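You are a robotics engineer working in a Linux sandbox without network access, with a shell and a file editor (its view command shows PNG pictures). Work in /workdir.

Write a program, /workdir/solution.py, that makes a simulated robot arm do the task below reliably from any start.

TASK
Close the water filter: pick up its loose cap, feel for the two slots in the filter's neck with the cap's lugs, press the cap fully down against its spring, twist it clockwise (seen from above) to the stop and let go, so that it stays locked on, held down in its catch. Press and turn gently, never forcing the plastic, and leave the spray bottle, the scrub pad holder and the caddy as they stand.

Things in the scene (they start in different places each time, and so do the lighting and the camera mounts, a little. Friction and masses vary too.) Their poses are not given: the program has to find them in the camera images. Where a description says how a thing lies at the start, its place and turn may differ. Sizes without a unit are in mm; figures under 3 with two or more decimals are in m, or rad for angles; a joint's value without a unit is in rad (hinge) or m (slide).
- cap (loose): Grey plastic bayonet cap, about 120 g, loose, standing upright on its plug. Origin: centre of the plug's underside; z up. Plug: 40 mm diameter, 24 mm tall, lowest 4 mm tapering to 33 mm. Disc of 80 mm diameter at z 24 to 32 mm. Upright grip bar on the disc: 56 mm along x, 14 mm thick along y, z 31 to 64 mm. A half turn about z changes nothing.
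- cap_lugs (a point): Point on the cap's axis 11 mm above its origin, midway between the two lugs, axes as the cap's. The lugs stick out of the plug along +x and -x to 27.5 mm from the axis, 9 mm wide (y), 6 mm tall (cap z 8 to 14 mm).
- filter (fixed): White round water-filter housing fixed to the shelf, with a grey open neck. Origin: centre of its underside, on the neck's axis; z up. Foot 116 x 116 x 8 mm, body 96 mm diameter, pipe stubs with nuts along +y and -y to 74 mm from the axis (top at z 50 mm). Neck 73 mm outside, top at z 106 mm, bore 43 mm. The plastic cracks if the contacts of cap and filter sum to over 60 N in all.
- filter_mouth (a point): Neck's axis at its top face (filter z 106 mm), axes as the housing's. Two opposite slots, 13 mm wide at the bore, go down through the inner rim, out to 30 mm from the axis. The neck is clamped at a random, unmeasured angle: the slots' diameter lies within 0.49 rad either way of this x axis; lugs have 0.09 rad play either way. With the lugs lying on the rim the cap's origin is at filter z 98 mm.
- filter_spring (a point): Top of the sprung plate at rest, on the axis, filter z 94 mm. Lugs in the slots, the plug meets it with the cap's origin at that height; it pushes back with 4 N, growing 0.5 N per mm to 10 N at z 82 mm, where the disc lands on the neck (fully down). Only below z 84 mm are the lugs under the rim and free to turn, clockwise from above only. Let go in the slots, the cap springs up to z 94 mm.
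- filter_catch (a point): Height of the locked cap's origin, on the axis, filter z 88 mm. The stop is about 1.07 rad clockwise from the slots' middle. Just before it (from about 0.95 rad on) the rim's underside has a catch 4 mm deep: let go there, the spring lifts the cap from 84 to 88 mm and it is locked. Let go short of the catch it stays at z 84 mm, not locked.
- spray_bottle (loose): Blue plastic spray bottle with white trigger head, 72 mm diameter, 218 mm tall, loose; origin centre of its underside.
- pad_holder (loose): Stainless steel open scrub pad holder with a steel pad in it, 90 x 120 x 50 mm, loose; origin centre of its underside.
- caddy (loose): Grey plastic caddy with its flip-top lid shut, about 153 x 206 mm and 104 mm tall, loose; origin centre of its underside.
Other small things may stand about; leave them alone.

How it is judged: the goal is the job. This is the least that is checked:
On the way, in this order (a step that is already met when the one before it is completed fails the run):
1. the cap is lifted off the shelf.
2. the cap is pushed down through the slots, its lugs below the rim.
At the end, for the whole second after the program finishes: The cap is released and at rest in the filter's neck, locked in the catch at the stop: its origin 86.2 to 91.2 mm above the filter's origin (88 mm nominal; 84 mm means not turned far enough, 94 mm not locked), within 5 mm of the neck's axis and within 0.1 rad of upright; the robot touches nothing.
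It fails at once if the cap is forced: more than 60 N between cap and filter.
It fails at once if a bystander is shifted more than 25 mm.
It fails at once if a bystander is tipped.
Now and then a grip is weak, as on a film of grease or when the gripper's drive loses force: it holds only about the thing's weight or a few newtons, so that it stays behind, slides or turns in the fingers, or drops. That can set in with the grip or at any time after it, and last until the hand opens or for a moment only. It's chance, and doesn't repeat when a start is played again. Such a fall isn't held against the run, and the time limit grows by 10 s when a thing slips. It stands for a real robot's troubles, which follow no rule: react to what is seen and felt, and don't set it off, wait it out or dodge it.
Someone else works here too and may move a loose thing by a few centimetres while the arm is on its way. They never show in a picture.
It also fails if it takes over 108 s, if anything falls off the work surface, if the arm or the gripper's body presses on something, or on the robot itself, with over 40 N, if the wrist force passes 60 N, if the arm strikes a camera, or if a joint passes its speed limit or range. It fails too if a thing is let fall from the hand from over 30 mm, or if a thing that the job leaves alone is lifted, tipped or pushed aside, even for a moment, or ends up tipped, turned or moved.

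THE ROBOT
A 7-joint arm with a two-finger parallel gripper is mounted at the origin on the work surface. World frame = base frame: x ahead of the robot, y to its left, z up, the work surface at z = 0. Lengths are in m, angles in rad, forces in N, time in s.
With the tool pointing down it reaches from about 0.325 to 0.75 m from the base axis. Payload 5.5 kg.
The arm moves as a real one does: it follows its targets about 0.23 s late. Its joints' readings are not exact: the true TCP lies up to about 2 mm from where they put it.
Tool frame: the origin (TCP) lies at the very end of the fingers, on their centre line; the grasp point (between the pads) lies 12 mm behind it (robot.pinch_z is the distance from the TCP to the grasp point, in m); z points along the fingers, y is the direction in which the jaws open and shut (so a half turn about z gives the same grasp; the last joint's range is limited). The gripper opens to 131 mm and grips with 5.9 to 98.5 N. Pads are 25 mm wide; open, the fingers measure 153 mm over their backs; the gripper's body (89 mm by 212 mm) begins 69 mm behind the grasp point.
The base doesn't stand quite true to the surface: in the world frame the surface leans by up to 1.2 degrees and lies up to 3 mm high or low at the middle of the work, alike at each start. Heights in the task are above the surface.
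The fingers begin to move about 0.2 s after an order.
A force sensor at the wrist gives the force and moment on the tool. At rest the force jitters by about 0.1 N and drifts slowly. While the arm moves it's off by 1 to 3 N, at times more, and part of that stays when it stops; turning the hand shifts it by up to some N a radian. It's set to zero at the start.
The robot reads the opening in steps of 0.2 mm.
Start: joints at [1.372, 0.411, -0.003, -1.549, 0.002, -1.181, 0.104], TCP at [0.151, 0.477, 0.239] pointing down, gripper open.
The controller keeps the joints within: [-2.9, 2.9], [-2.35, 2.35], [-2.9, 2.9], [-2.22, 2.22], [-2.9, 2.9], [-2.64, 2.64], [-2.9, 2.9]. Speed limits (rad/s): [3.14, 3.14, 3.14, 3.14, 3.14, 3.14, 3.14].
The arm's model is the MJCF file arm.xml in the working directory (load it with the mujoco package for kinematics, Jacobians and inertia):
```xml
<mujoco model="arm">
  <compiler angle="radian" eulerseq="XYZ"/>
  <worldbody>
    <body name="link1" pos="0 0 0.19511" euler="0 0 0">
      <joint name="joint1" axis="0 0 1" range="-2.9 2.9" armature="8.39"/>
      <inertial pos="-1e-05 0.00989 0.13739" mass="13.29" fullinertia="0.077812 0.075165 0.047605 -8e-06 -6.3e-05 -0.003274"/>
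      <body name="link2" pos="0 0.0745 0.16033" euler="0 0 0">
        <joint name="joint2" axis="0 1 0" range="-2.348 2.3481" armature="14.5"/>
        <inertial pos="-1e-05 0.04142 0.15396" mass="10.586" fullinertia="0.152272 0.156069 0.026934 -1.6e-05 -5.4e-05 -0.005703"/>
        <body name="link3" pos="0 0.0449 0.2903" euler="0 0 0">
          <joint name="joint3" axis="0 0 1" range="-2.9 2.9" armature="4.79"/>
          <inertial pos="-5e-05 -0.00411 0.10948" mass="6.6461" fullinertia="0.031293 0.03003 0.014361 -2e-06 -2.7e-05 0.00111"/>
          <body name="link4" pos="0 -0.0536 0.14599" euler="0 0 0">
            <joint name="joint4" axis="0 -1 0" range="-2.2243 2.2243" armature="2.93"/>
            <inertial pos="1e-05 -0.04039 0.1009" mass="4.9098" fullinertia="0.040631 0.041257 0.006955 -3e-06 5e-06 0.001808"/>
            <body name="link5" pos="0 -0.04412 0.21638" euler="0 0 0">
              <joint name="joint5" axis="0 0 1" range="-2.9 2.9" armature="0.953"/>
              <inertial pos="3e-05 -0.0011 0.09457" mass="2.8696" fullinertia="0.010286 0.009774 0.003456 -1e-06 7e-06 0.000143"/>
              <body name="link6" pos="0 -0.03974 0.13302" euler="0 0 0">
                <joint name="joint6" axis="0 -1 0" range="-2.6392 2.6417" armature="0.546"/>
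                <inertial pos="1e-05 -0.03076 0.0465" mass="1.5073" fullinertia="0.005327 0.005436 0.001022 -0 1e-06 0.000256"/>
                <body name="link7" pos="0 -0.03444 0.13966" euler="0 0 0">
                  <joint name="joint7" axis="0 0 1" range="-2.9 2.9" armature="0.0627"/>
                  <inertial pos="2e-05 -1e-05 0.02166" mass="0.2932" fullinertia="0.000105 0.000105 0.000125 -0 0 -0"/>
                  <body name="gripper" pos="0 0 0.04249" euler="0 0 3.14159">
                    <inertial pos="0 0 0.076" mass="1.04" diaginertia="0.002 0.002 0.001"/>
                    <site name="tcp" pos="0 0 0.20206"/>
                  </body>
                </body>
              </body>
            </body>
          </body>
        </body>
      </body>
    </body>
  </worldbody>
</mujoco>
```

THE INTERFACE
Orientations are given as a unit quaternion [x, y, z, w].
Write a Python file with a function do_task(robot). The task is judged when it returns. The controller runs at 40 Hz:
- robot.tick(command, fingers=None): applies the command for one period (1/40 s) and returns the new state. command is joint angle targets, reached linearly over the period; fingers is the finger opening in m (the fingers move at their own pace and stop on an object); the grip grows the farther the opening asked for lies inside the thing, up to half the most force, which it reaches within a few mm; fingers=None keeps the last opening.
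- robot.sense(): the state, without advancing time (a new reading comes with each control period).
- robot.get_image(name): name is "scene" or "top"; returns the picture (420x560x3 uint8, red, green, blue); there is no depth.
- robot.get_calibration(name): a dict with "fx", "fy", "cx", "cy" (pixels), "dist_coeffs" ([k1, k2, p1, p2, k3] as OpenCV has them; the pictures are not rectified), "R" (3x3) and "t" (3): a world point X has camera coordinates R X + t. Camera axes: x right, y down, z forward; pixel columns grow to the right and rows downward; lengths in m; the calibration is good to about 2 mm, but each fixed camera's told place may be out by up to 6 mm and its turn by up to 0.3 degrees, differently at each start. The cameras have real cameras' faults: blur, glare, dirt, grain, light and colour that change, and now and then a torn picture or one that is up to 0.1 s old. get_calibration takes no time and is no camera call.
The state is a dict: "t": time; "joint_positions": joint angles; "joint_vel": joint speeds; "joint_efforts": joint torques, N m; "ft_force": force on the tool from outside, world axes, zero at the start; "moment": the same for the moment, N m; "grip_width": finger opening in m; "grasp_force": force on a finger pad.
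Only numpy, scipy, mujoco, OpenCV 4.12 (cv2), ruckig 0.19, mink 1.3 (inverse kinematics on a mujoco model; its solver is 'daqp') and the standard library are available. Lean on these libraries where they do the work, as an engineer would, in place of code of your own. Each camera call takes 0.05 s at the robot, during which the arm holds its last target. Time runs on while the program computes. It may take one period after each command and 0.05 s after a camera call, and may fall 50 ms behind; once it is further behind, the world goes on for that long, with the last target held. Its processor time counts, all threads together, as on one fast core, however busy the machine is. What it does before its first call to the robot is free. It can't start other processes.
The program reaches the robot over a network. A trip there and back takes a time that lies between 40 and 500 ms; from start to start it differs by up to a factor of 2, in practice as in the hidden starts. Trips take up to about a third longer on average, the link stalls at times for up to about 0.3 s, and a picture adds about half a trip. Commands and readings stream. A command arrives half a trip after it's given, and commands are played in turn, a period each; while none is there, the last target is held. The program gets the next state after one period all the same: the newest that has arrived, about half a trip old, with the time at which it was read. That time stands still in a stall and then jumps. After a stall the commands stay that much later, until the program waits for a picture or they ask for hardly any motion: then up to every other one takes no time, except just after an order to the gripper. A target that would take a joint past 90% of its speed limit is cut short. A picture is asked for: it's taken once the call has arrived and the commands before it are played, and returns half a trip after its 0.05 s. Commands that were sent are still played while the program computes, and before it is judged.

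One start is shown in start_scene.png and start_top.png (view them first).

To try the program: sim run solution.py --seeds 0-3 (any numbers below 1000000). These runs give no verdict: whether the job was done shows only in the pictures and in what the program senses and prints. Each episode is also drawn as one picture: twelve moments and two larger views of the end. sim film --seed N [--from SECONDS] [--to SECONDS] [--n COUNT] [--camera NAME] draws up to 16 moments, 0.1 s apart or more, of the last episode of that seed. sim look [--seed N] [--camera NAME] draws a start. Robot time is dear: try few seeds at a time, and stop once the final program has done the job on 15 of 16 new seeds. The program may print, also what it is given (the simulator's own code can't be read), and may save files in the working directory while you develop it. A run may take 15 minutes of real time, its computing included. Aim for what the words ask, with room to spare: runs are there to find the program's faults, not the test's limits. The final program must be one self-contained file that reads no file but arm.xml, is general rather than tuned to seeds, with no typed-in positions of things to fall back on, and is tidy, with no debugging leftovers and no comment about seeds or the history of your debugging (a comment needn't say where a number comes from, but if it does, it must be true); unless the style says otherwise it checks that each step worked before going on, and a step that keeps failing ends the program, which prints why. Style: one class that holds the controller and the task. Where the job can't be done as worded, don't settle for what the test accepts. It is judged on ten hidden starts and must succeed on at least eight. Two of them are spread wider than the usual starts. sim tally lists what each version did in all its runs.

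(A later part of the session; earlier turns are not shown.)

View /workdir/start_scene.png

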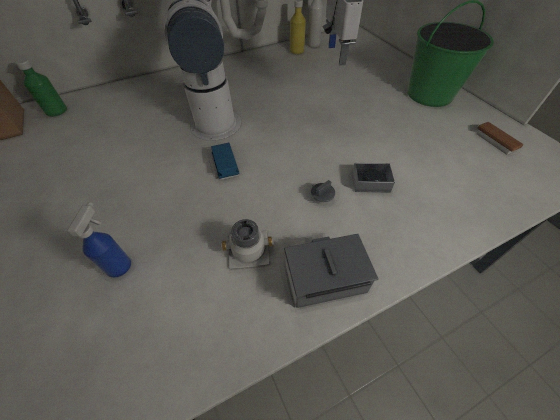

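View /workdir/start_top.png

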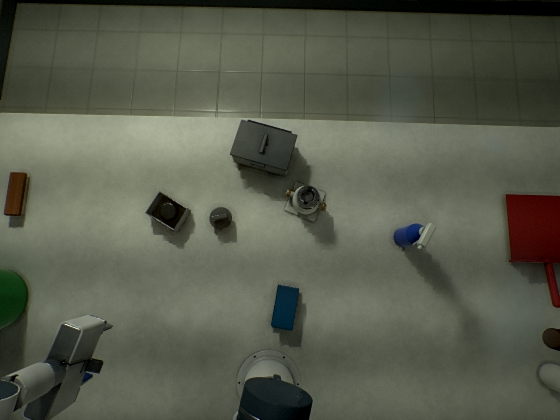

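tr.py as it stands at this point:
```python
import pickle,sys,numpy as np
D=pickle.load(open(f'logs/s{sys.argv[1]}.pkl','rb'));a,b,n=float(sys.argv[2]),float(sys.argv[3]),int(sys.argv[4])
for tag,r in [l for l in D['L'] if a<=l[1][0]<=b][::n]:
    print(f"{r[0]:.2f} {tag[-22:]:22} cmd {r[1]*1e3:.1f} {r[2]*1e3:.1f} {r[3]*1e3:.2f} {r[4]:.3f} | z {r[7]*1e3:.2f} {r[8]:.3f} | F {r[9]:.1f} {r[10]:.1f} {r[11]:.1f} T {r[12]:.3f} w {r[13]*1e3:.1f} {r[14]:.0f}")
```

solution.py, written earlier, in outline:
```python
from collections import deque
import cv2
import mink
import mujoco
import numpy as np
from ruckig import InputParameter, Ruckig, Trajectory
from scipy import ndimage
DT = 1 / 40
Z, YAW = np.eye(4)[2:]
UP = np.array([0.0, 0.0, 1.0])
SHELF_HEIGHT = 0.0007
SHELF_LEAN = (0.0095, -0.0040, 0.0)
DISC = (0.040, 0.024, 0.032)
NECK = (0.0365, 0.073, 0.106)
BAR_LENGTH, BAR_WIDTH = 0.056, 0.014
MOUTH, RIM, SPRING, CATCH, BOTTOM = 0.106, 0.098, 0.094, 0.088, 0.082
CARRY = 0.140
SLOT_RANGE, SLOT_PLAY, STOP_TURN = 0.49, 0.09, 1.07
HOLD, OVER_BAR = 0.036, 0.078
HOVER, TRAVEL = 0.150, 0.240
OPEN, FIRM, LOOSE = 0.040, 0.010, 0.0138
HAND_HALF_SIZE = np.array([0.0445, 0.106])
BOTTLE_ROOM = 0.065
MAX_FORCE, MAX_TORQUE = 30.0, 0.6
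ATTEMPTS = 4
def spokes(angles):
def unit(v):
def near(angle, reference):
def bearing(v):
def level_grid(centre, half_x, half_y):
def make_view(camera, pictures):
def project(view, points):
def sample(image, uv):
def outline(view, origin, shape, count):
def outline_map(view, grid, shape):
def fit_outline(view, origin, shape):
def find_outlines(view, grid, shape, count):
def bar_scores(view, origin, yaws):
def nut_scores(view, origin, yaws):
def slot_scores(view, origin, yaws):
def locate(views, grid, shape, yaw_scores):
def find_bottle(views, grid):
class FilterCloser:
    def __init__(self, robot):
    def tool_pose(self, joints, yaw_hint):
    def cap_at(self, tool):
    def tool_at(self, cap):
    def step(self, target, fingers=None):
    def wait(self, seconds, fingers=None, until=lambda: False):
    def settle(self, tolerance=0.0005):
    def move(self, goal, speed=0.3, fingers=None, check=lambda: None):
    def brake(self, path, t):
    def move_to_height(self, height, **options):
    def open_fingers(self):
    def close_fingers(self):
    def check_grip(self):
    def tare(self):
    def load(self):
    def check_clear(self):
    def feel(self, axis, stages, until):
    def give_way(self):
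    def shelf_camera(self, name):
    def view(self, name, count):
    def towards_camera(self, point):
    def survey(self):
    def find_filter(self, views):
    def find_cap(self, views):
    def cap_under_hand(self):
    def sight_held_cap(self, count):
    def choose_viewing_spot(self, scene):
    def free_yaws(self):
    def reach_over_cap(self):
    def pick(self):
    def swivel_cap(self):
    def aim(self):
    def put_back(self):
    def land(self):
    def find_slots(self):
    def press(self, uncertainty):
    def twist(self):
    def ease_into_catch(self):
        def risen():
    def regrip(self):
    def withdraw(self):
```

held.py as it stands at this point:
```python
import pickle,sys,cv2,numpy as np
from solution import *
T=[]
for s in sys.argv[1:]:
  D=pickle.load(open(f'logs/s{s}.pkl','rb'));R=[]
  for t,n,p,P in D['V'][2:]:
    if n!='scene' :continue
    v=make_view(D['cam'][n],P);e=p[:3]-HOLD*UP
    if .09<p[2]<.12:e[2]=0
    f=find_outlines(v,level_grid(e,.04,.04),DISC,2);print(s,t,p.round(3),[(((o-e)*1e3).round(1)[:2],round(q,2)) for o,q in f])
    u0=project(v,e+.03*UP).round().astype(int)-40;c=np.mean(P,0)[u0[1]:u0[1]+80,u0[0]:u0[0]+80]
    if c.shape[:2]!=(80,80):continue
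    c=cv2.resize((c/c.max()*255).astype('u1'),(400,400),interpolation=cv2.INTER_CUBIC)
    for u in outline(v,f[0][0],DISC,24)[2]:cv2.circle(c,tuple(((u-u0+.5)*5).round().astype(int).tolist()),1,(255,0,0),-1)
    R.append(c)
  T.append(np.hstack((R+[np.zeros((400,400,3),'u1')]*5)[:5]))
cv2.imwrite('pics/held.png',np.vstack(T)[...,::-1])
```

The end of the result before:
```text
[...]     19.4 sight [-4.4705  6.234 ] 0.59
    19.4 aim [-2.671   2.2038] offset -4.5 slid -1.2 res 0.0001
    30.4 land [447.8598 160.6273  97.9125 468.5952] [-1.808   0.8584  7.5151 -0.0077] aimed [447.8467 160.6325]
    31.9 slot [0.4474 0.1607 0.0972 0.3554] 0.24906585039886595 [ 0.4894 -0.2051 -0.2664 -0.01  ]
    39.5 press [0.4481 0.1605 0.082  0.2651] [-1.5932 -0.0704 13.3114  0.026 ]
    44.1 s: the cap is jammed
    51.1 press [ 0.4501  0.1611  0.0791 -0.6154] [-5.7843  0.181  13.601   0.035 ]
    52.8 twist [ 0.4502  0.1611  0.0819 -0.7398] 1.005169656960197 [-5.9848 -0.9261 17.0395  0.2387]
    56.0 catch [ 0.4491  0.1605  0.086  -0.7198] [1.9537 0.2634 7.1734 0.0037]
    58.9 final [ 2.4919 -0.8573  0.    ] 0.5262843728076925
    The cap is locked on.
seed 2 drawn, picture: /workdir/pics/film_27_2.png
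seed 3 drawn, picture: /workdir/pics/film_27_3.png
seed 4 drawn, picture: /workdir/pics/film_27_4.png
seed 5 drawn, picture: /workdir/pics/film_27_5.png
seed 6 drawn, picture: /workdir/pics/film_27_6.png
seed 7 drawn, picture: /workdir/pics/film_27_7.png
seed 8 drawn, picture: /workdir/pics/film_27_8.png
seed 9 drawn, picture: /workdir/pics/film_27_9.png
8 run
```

```bash
cd /workdir; cat > held.py <<'E'
import pickle,sys,cv2,numpy as np
from solution import *
T=[]
for s in sys.argv[1:]:
  D=pickle.load(open(f'logs/s{s}.pkl','rb'));R=[]
  for t,n,p,P in D['V']:
    if n!='scene' or len(P)==3:continue
    v=make_view(D['cam'][n],P);e=p[:3]-HOLD*UP
    if p[2]<.16:e[2]=0
    if p[2]>.2:e[2]=.088
    f=find_outlines(v,level_grid(e,.04,.04),DISC,2)
    u0=project(v,e+.04*UP).round().astype(int)-30;c=np.mean(P,0)[u0[1]:u0[1]+60,u0[0]:u0[0]+60]
    c=cv2.resize((c/c.max()*255).astype('u1'),(240,240),interpolation=cv2.INTER_CUBIC)
    for u in outline(v,f[0][0],DISC,16)[2]:cv2.circle(c,tuple(((u-u0+.5)*4).round().astype(int).tolist()),1,(255,0,0),-1)
    cv2.putText(c,f'{s} {t:.0f}s',(3,14),0,.5,(255,255,0));R.append(c)
  R+=[np.zeros((240,240,3),'u1')]*(-len(R)%8)
  T+=[np.hstack(R[i:i+8]) for i in range(0,len(R),8)]
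cv2.imwrite('pics/held.png',np.vstack(T)[...,::-1])
E
python held.py 2 3 4 5 9; python tr.py 9 39 53 8;python tr.py 5 99 102 6
```

View /workdir/pics/held.png

View /workdir/pics/film_27_5.png

```text
39.02 st/lock_cap/press/feel cmd 452.2 161.8 117.51 0.265 | z 118.08 0.265 | F -0.6 0.1 9.4 T 0.015 w 13.8 49
39.24 st/lock_cap/press/feel cmd 452.2 161.8 117.35 0.265 | z 117.99 0.265 | F -0.9 -0.0 10.7 T 0.016 w 13.8 49
39.45 st/lock_cap/press/feel cmd 452.2 161.8 117.19 0.265 | z 117.95 0.265 | F -1.4 -0.0 12.5 T 0.025 w 13.8 49
39.64 st/lock_cap/press/wait cmd 452.2 161.8 117.96 0.265 | z 117.95 0.265 | F -2.0 -0.2 14.5 T 0.027 w 13.8 49
39.84 st/lock_cap/press/wait cmd 452.2 161.8 117.96 0.265 | z 117.94 0.265 | F -2.2 -0.2 15.4 T 0.033 w 13.8 49
40.04 st/lock_cap/twist/feel cmd 452.2 161.8 117.96 0.253 | z 117.94 0.265 | F -2.2 -0.1 15.4 T 0.029 w 13.8 49
40.25 st/lock_cap/twist/feel cmd 452.2 161.7 117.96 0.229 | z 117.94 0.265 | F -2.3 -0.1 15.4 T 0.050 w 13.8 49
40.42 st/lock_cap/twist/feel cmd 452.3 161.6 117.96 0.205 | z 117.94 0.253 | F -1.9 -0.6 15.3 T 0.092 w 13.8 49
40.64 st/lock_cap/twist/feel cmd 452.3 161.4 117.96 0.181 | z 117.97 0.231 | F -1.2 -1.1 14.6 T 0.089 w 13.8 49
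40.84 st/lock_cap/twist/feel cmd 452.3 161.3 117.96 0.157 | z 117.96 0.209 | F -1.2 -1.2 13.9 T 0.087 w 13.8 49
41.03 st/lock_cap/twist/feel cmd 452.3 161.2 117.96 0.133 | z 117.95 0.187 | F -1.5 -1.6 14.3 T 0.093 w 13.8 49
41.23 st/lock_cap/twist/feel cmd 452.3 161.1 117.96 0.109 | z 117.96 0.163 | F -1.0 -1.5 14.4 T 0.088 w 13.8 49
41.45 st/lock_cap/twist/feel cmd 452.3 161.0 117.96 0.085 | z 117.94 0.137 | F -1.5 -0.3 14.1 T 0.085 w 13.8 49
41.65 st/lock_cap/twist/feel cmd 452.3 160.9 117.96 0.057 | z 117.95 0.113 | F -1.4 -0.4 13.9 T 0.083 w 13.8 49
41.83 st/lock_cap/twist/feel cmd 452.3 160.6 117.96 -0.013 | z 117.95 0.091 | F -1.1 -0.4 14.0 T 0.081 w 13.8 49
42.04 st/lock_cap/twist/feel cmd 452.3 160.3 117.96 -0.083 | z 117.94 0.059 | F -1.6 -0.8 14.1 T 0.090 w 13.8 49
42.24 st/lock_cap/twist/feel cmd 452.3 159.9 117.96 -0.153 | z 117.95 0.004 | F -1.3 -0.5 14.2 T 0.080 w 13.8 49
42.44 st/lock_cap/twist/feel cmd 452.2 159.6 117.96 -0.223 | z 117.94 -0.063 | F -1.3 -0.2 14.1 T 0.090 w 13.8 49
42.64 st/lock_cap/twist/feel cmd 452.2 159.3 117.96 -0.293 | z 117.93 -0.132 | F -1.4 -0.4 16.3 T 0.099 w 13.8 49
42.84 st/lock_cap/twist/feel cmd 452.1 159.0 117.96 -0.363 | z 117.92 -0.202 | F -1.0 -0.4 17.4 T 0.109 w 13.8 49
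43.03 st/lock_cap/twist/feel cmd 451.9 158.7 117.96 -0.433 | z 117.90 -0.269 | F -1.1 -0.1 19.1 T 0.116 w 13.8 49
43.23 st/lock_cap/twist/feel cmd 451.8 158.5 117.96 -0.503 | z 117.90 -0.339 | F -0.9 -0.4 20.2 T 0.131 w 13.8 49
43.44 st/lock_cap/twist/feel cmd 451.6 158.2 117.96 -0.573 | z 117.89 -0.411 | F -1.2 -0.2 23.1 T 0.157 w 13.8 49
43.64 st/lock_cap/twist/feel cmd 451.4 157.9 117.96 -0.643 | z 117.87 -0.481 | F -0.9 -0.2 24.7 T 0.173 w 13.8 49
43.84 st/lock_cap/twist/feel cmd 451.2 157.7 117.96 -0.713 | z 117.86 -0.551 | F -1.3 -0.3 27.0 T 0.206 w 13.8 49
44.05 st/lock_cap/twist/feel cmd 451.2 157.6 117.96 -0.730 | z 117.84 -0.623 | F -0.4 -0.3 29.9 T 0.226 w 13.8 49
44.24 grip/open_fingers/wait cmd 453.2 158.4 117.86 -0.629 | z 117.84 -0.686 | F -0.8 -0.5 32.4 T 0.258 w 13.8 49
44.44 grip/open_fingers/wait cmd 453.2 158.4 117.86 -0.629 | z 117.83 -0.700 | F -1.0 -0.0 33.6 T -0.134 w 13.8 49
44.63 grip/open_fingers/wait cmd 453.2 158.4 117.86 -0.629 | z 116.28 -0.652 | F -2.5 -2.5 4.7 T 0.006 w 30.0 1
44.83 t/lock_cap/regrip/move cmd 453.2 158.4 117.86 -0.620 | z 116.38 -0.634 | F 0.5 -1.1 3.7 T -0.017 w 39.9 2
45.03 rip/close_fingers/wait cmd 453.3 158.4 117.86 -0.615 | z 116.91 -0.631 | F -0.0 -0.1 2.2 T 0.008 w 40.0 0
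45.24 rip/close_fingers/wait cmd 453.3 158.4 117.86 -0.615 | z 117.24 -0.622 | F -0.4 -0.2 2.0 T 0.008 w 40.0 0
45.45 rip/close_fingers/wait cmd 453.3 158.4 117.86 -0.615 | z 117.38 -0.617 | F 0.4 0.0 1.9 T 0.000 w 30.5 0
45.63 rip/close_fingers/wait cmd 453.3 158.4 117.86 -0.615 | z 117.37 -0.616 | F 0.7 0.8 0.1 T 0.034 w 13.8 49
45.83 st/lock_cap/press/feel cmd 453.3 158.4 117.80 -0.615 | z 117.35 -0.615 | F 0.8 1.0 -0.4 T 0.046 w 13.8 49
46.05 st/lock_cap/press/feel cmd 453.3 158.4 117.64 -0.615 | z 117.37 -0.615 | F 1.4 1.0 -0.8 T 0.053 w 13.8 49
46.23 st/lock_cap/press/feel cmd 453.3 158.4 117.48 -0.615 | z 117.37 -0.615 | F 1.3 1.1 -0.8 T 0.053 w 13.8 49
46.45 st/lock_cap/press/feel cmd 453.3 158.4 117.32 -0.615 | z 117.38 -0.615 | F 1.4 1.2 -0.9 T 0.055 w 13.8 49
46.64 st/lock_cap/press/feel cmd 453.3 158.4 117.16 -0.615 | z 117.38 -0.615 | F 1.5 1.0 -0.9 T 0.053 w 13.8 49
46.84 st/lock_cap/press/feel cmd 453.3 158.4 117.00 -0.615 | z 117.39 -0.615 | F 1.4 1.0 -0.9 T 0.051 w 13.8 49
47.04 st/lock_cap/press/feel cmd 453.3 158.4 116.84 -0.615 | z 117.39 -0.615 | F 1.4 1.0 -0.8 T 0.056 w 13.8 49
47.24 st/lock_cap/press/feel cmd 453.3 158.4 116.68 -0.615 | z 117.36 -0.615 | F 1.0 0.9 -0.4 T 0.051 w 13.8 49
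47.45 st/lock_cap/press/feel cmd 453.3 158.4 116.52 -0.615 | z 117.32 -0.616 | F -0.6 0.7 0.4 T 0.032 w 13.8 49
47.62 st/lock_cap/press/feel cmd 453.3 158.4 116.36 -0.615 | z 117.24 -0.616 | F -1.7 0.4 0.9 T 0.028 w 13.8 49
47.83 st/lock_cap/press/feel cmd 453.2 158.4 116.20 -0.615 | z 117.20 -0.616 | F -3.0 0.2 1.4 T 0.012 w 13.8 49
48.02 st/lock_cap/press/feel cmd 453.1 158.4 116.04 -0.615 | z 117.15 -0.616 | F -3.9 -0.2 2.2 T 0.011 w 13.8 49
48.23 st/lock_cap/press/feel cmd 453.0 158.4 115.88 -0.615 | z 117.02 -0.616 | F -4.1 -0.0 4.2 T 0.015 w 13.8 49
48.44 st/lock_cap/press/feel cmd 452.9 158.4 115.72 -0.615 | z 116.94 -0.616 | F -4.3 0.1 5.7 T 0.028 w 13.8 49
48.64 st/lock_cap/press/feel cmd 452.9 158.4 115.56 -0.615 | z 116.61 -0.616 | F -4.2 -0.3 9.7 T 0.037 w 13.8 49
48.83 st/lock_cap/press/feel cmd 452.9 158.4 115.40 -0.615 | z 116.53 -0.616 | F -4.1 -0.6 9.5 T 0.035 w 13.8 49
49.04 st/lock_cap/press/feel cmd 452.9 158.4 115.24 -0.615 | z 116.39 -0.615 | F -4.5 -0.2 9.6 T 0.045 w 13.8 49
49.24 st/lock_cap/press/feel cmd 452.9 158.4 115.08 -0.615 | z 116.23 -0.615 | F -4.6 -0.2 9.9 T 0.036 w 13.8 49
49.43 st/lock_cap/press/feel cmd 452.9 158.4 114.92 -0.615 | z 116.10 -0.615 | F -4.6 -0.1 9.9 T 0.037 w 13.8 49
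49.63 st/lock_cap/press/feel cmd 452.9 158.4 114.76 -0.615 | z 115.93 -0.615 | F -4.7 -0.1 10.0 T 0.039 w 13.8 49
49.82 st/lock_cap/press/feel cmd 452.8 158.4 114.60 -0.615 | z 115.79 -0.615 | F -4.7 -0.1 10.1 T 0.036 w 13.8 49
50.05 st/lock_cap/press/feel cmd 452.8 158.4 114.44 -0.615 | z 115.60 -0.615 | F -4.7 0.0 10.3 T 0.037 w 13.8 49
50.25 st/lock_cap/press/feel cmd 452.8 158.4 114.28 -0.615 | z 115.45 -0.615 | F -4.8 -0.1 10.4 T 0.040 w 13.8 49
50.43 st/lock_cap/press/feel cmd 452.8 158.4 114.12 -0.615 | z 115.32 -0.615 | F -4.8 -0.1 10.6 T 0.036 w 13.8 49
50.63 st/lock_cap/press/feel cmd 452.8 158.4 113.96 -0.615 | z 115.16 -0.615 | F -4.8 0.1 10.6 T 0.036 w 13.8 49
50.84 st/lock_cap/press/feel cmd 452.8 158.4 113.80 -0.615 | z 115.09 -0.615 | F -5.3 0.3 11.9 T 0.037 w 13.8 49
51.05 st/lock_cap/press/feel cmd 452.8 158.4 113.64 -0.615 | z 115.03 -0.615 | F -5.7 0.2 13.3 T 0.037 w 13.8 49
51.23 st/lock_cap/press/wait cmd 452.8 158.4 115.03 -0.615 | z 114.98 -0.615 | F -6.2 0.3 15.1 T 0.036 w 13.8 49
51.42 st/lock_cap/press/wait cmd 452.8 158.4 115.03 -0.615 | z 115.00 -0.615 | F -6.3 0.3 15.3 T 0.035 w 13.8 49
51.62 st/lock_cap/twist/feel cmd 452.6 158.2 115.03 -0.676 | z 114.98 -0.615 | F -6.4 0.3 15.3 T 0.037 w 13.8 49
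51.84 st/lock_cap/twist/feel cmd 452.4 158.0 115.03 -0.726 | z 114.97 -0.625 | F -6.2 0.5 14.4 T 0.166 w 13.8 49
52.03 st/lock_cap/twist/feel cmd 452.4 158.0 115.03 -0.733 | z 114.95 -0.674 | F -5.9 -0.9 14.5 T 0.179 w 13.8 49
52.25 st/lock_cap/twist/feel cmd 452.3 158.0 115.03 -0.740 | z 114.94 -0.714 | F -6.4 -1.3 15.4 T 0.191 w 13.8 49
52.44 st/lock_cap/twist/feel cmd 452.3 158.0 115.03 -0.747 | z 114.93 -0.727 | F -6.0 -1.1 16.1 T 0.203 w 13.8 49
52.62 st/lock_cap/twist/feel cmd 452.3 158.0 115.03 -0.754 | z 114.92 -0.735 | F -5.9 -1.1 16.6 T 0.213 w 13.8 49
52.85 st/lock_cap/twist/feel cmd 452.4 158.0 115.03 -0.730 | z 114.90 -0.743 | F -5.8 -0.9 16.9 T 0.245 w 13.8 49
99.03 p_into_slots/land/feel cmd 515.8 26.1 144.94 0.418 | z 146.42 0.418 | F -0.0 0.0 0.0 T 0.005 w 13.8 49
99.17 p_into_slots/land/feel cmd 515.8 26.1 144.56 0.418 | z 146.08 0.418 | F 0.2 -0.1 -0.0 T 0.001 w 13.8 49
99.32 p_into_slots/land/feel cmd 515.8 26.1 144.19 0.418 | z 145.70 0.418 | F 0.2 0.1 -0.1 T -0.005 w 13.8 49
99.47 p_into_slots/land/feel cmd 515.8 26.1 143.81 0.418 | z 145.33 0.418 | F 0.3 -0.2 0.1 T -0.003 w 13.8 49
99.62 p_into_slots/land/feel cmd 515.8 26.1 143.44 0.418 | z 144.95 0.418 | F 0.6 0.0 -0.2 T -0.010 w 13.8 49
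99.77 p_into_slots/land/feel cmd 515.8 26.1 143.06 0.418 | z 144.58 0.418 | F 0.5 0.3 0.0 T -0.019 w 13.8 49
99.91 p_into_slots/land/feel cmd 515.8 26.1 142.69 0.418 | z 144.23 0.418 | F 0.4 0.3 0.0 T -0.017 w 13.8 49
100.08 p_into_slots/land/feel cmd 515.8 26.1 142.31 0.418 | z 143.84 0.418 | F 0.6 0.1 0.3 T -0.015 w 13.8 49
100.20 p_into_slots/land/feel cmd 515.8 26.1 141.94 0.418 | z 143.58 0.418 | F 1.0 -0.3 0.7 T -0.015 w 13.8 49
100.37 p_into_slots/land/feel cmd 515.8 26.1 141.56 0.418 | z 143.27 0.418 | F 1.3 -0.4 1.3 T -0.011 w 13.8 49
100.51 p_into_slots/land/feel cmd 515.8 26.1 141.19 0.418 | z 142.98 0.419 | F 1.6 -0.7 2.3 T -0.007 w 13.8 49
100.67 p_into_slots/land/wait cmd 515.8 26.1 142.94 0.418 | z 142.67 0.419 | F 2.3 -0.9 3.5 T -0.007 w 13.8 49
100.81 p_into_slots/land/wait cmd 515.8 26.1 142.94 0.418 | z 142.34 0.419 | F 3.1 -1.6 2.7 T -0.003 w 13.8 49
100.95 p_into_slots/land/wait cmd 515.8 26.1 142.94 0.418 | z 141.80 0.419 | F 4.5 -2.4 1.1 T 0.006 w 13.8 49
101.12 nd/move_to_height/move cmd 515.8 26.1 144.83 0.418 | z 141.73 0.419 | F 4.9 -3.2 0.7 T 0.017 w 13.8 49
101.28 nd/move_to_height/move cmd 515.8 26.1 147.89 0.418 | z 141.72 0.419 | F 4.8 -3.1 0.5 T 0.011 w 13.8 49
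101.29 p_into_slots/land/move cmd 516.4 25.6 147.35 0.418 | z 141.74 0.419 | F 4.9 -3.1 0.6 T 0.010 w 13.8 49
101.57 p_into_slots/land/move cmd 519.6 24.1 145.16 0.418 | z 141.98 0.419 | F 9.9 -3.2 -1.6 T -0.025 w 13.8 49
101.72 slots/land/settle/wait cmd 519.8 23.9 144.94 0.418 | z 142.41 0.419 | F 10.4 -3.5 -0.5 T -0.009 w 13.8 49
101.86 slots/land/settle/wait cmd 519.8 23.9 144.94 0.418 | z 143.06 0.419 | F 6.0 -2.5 6.2 T 0.011 w 13.8 49
101.98 slots/land/settle/wait cmd 519.8 23.9 144.94 0.418 | z 143.55 0.421 | F 2.1 -1.7 1.4 T 0.015 w 13.8 49
```

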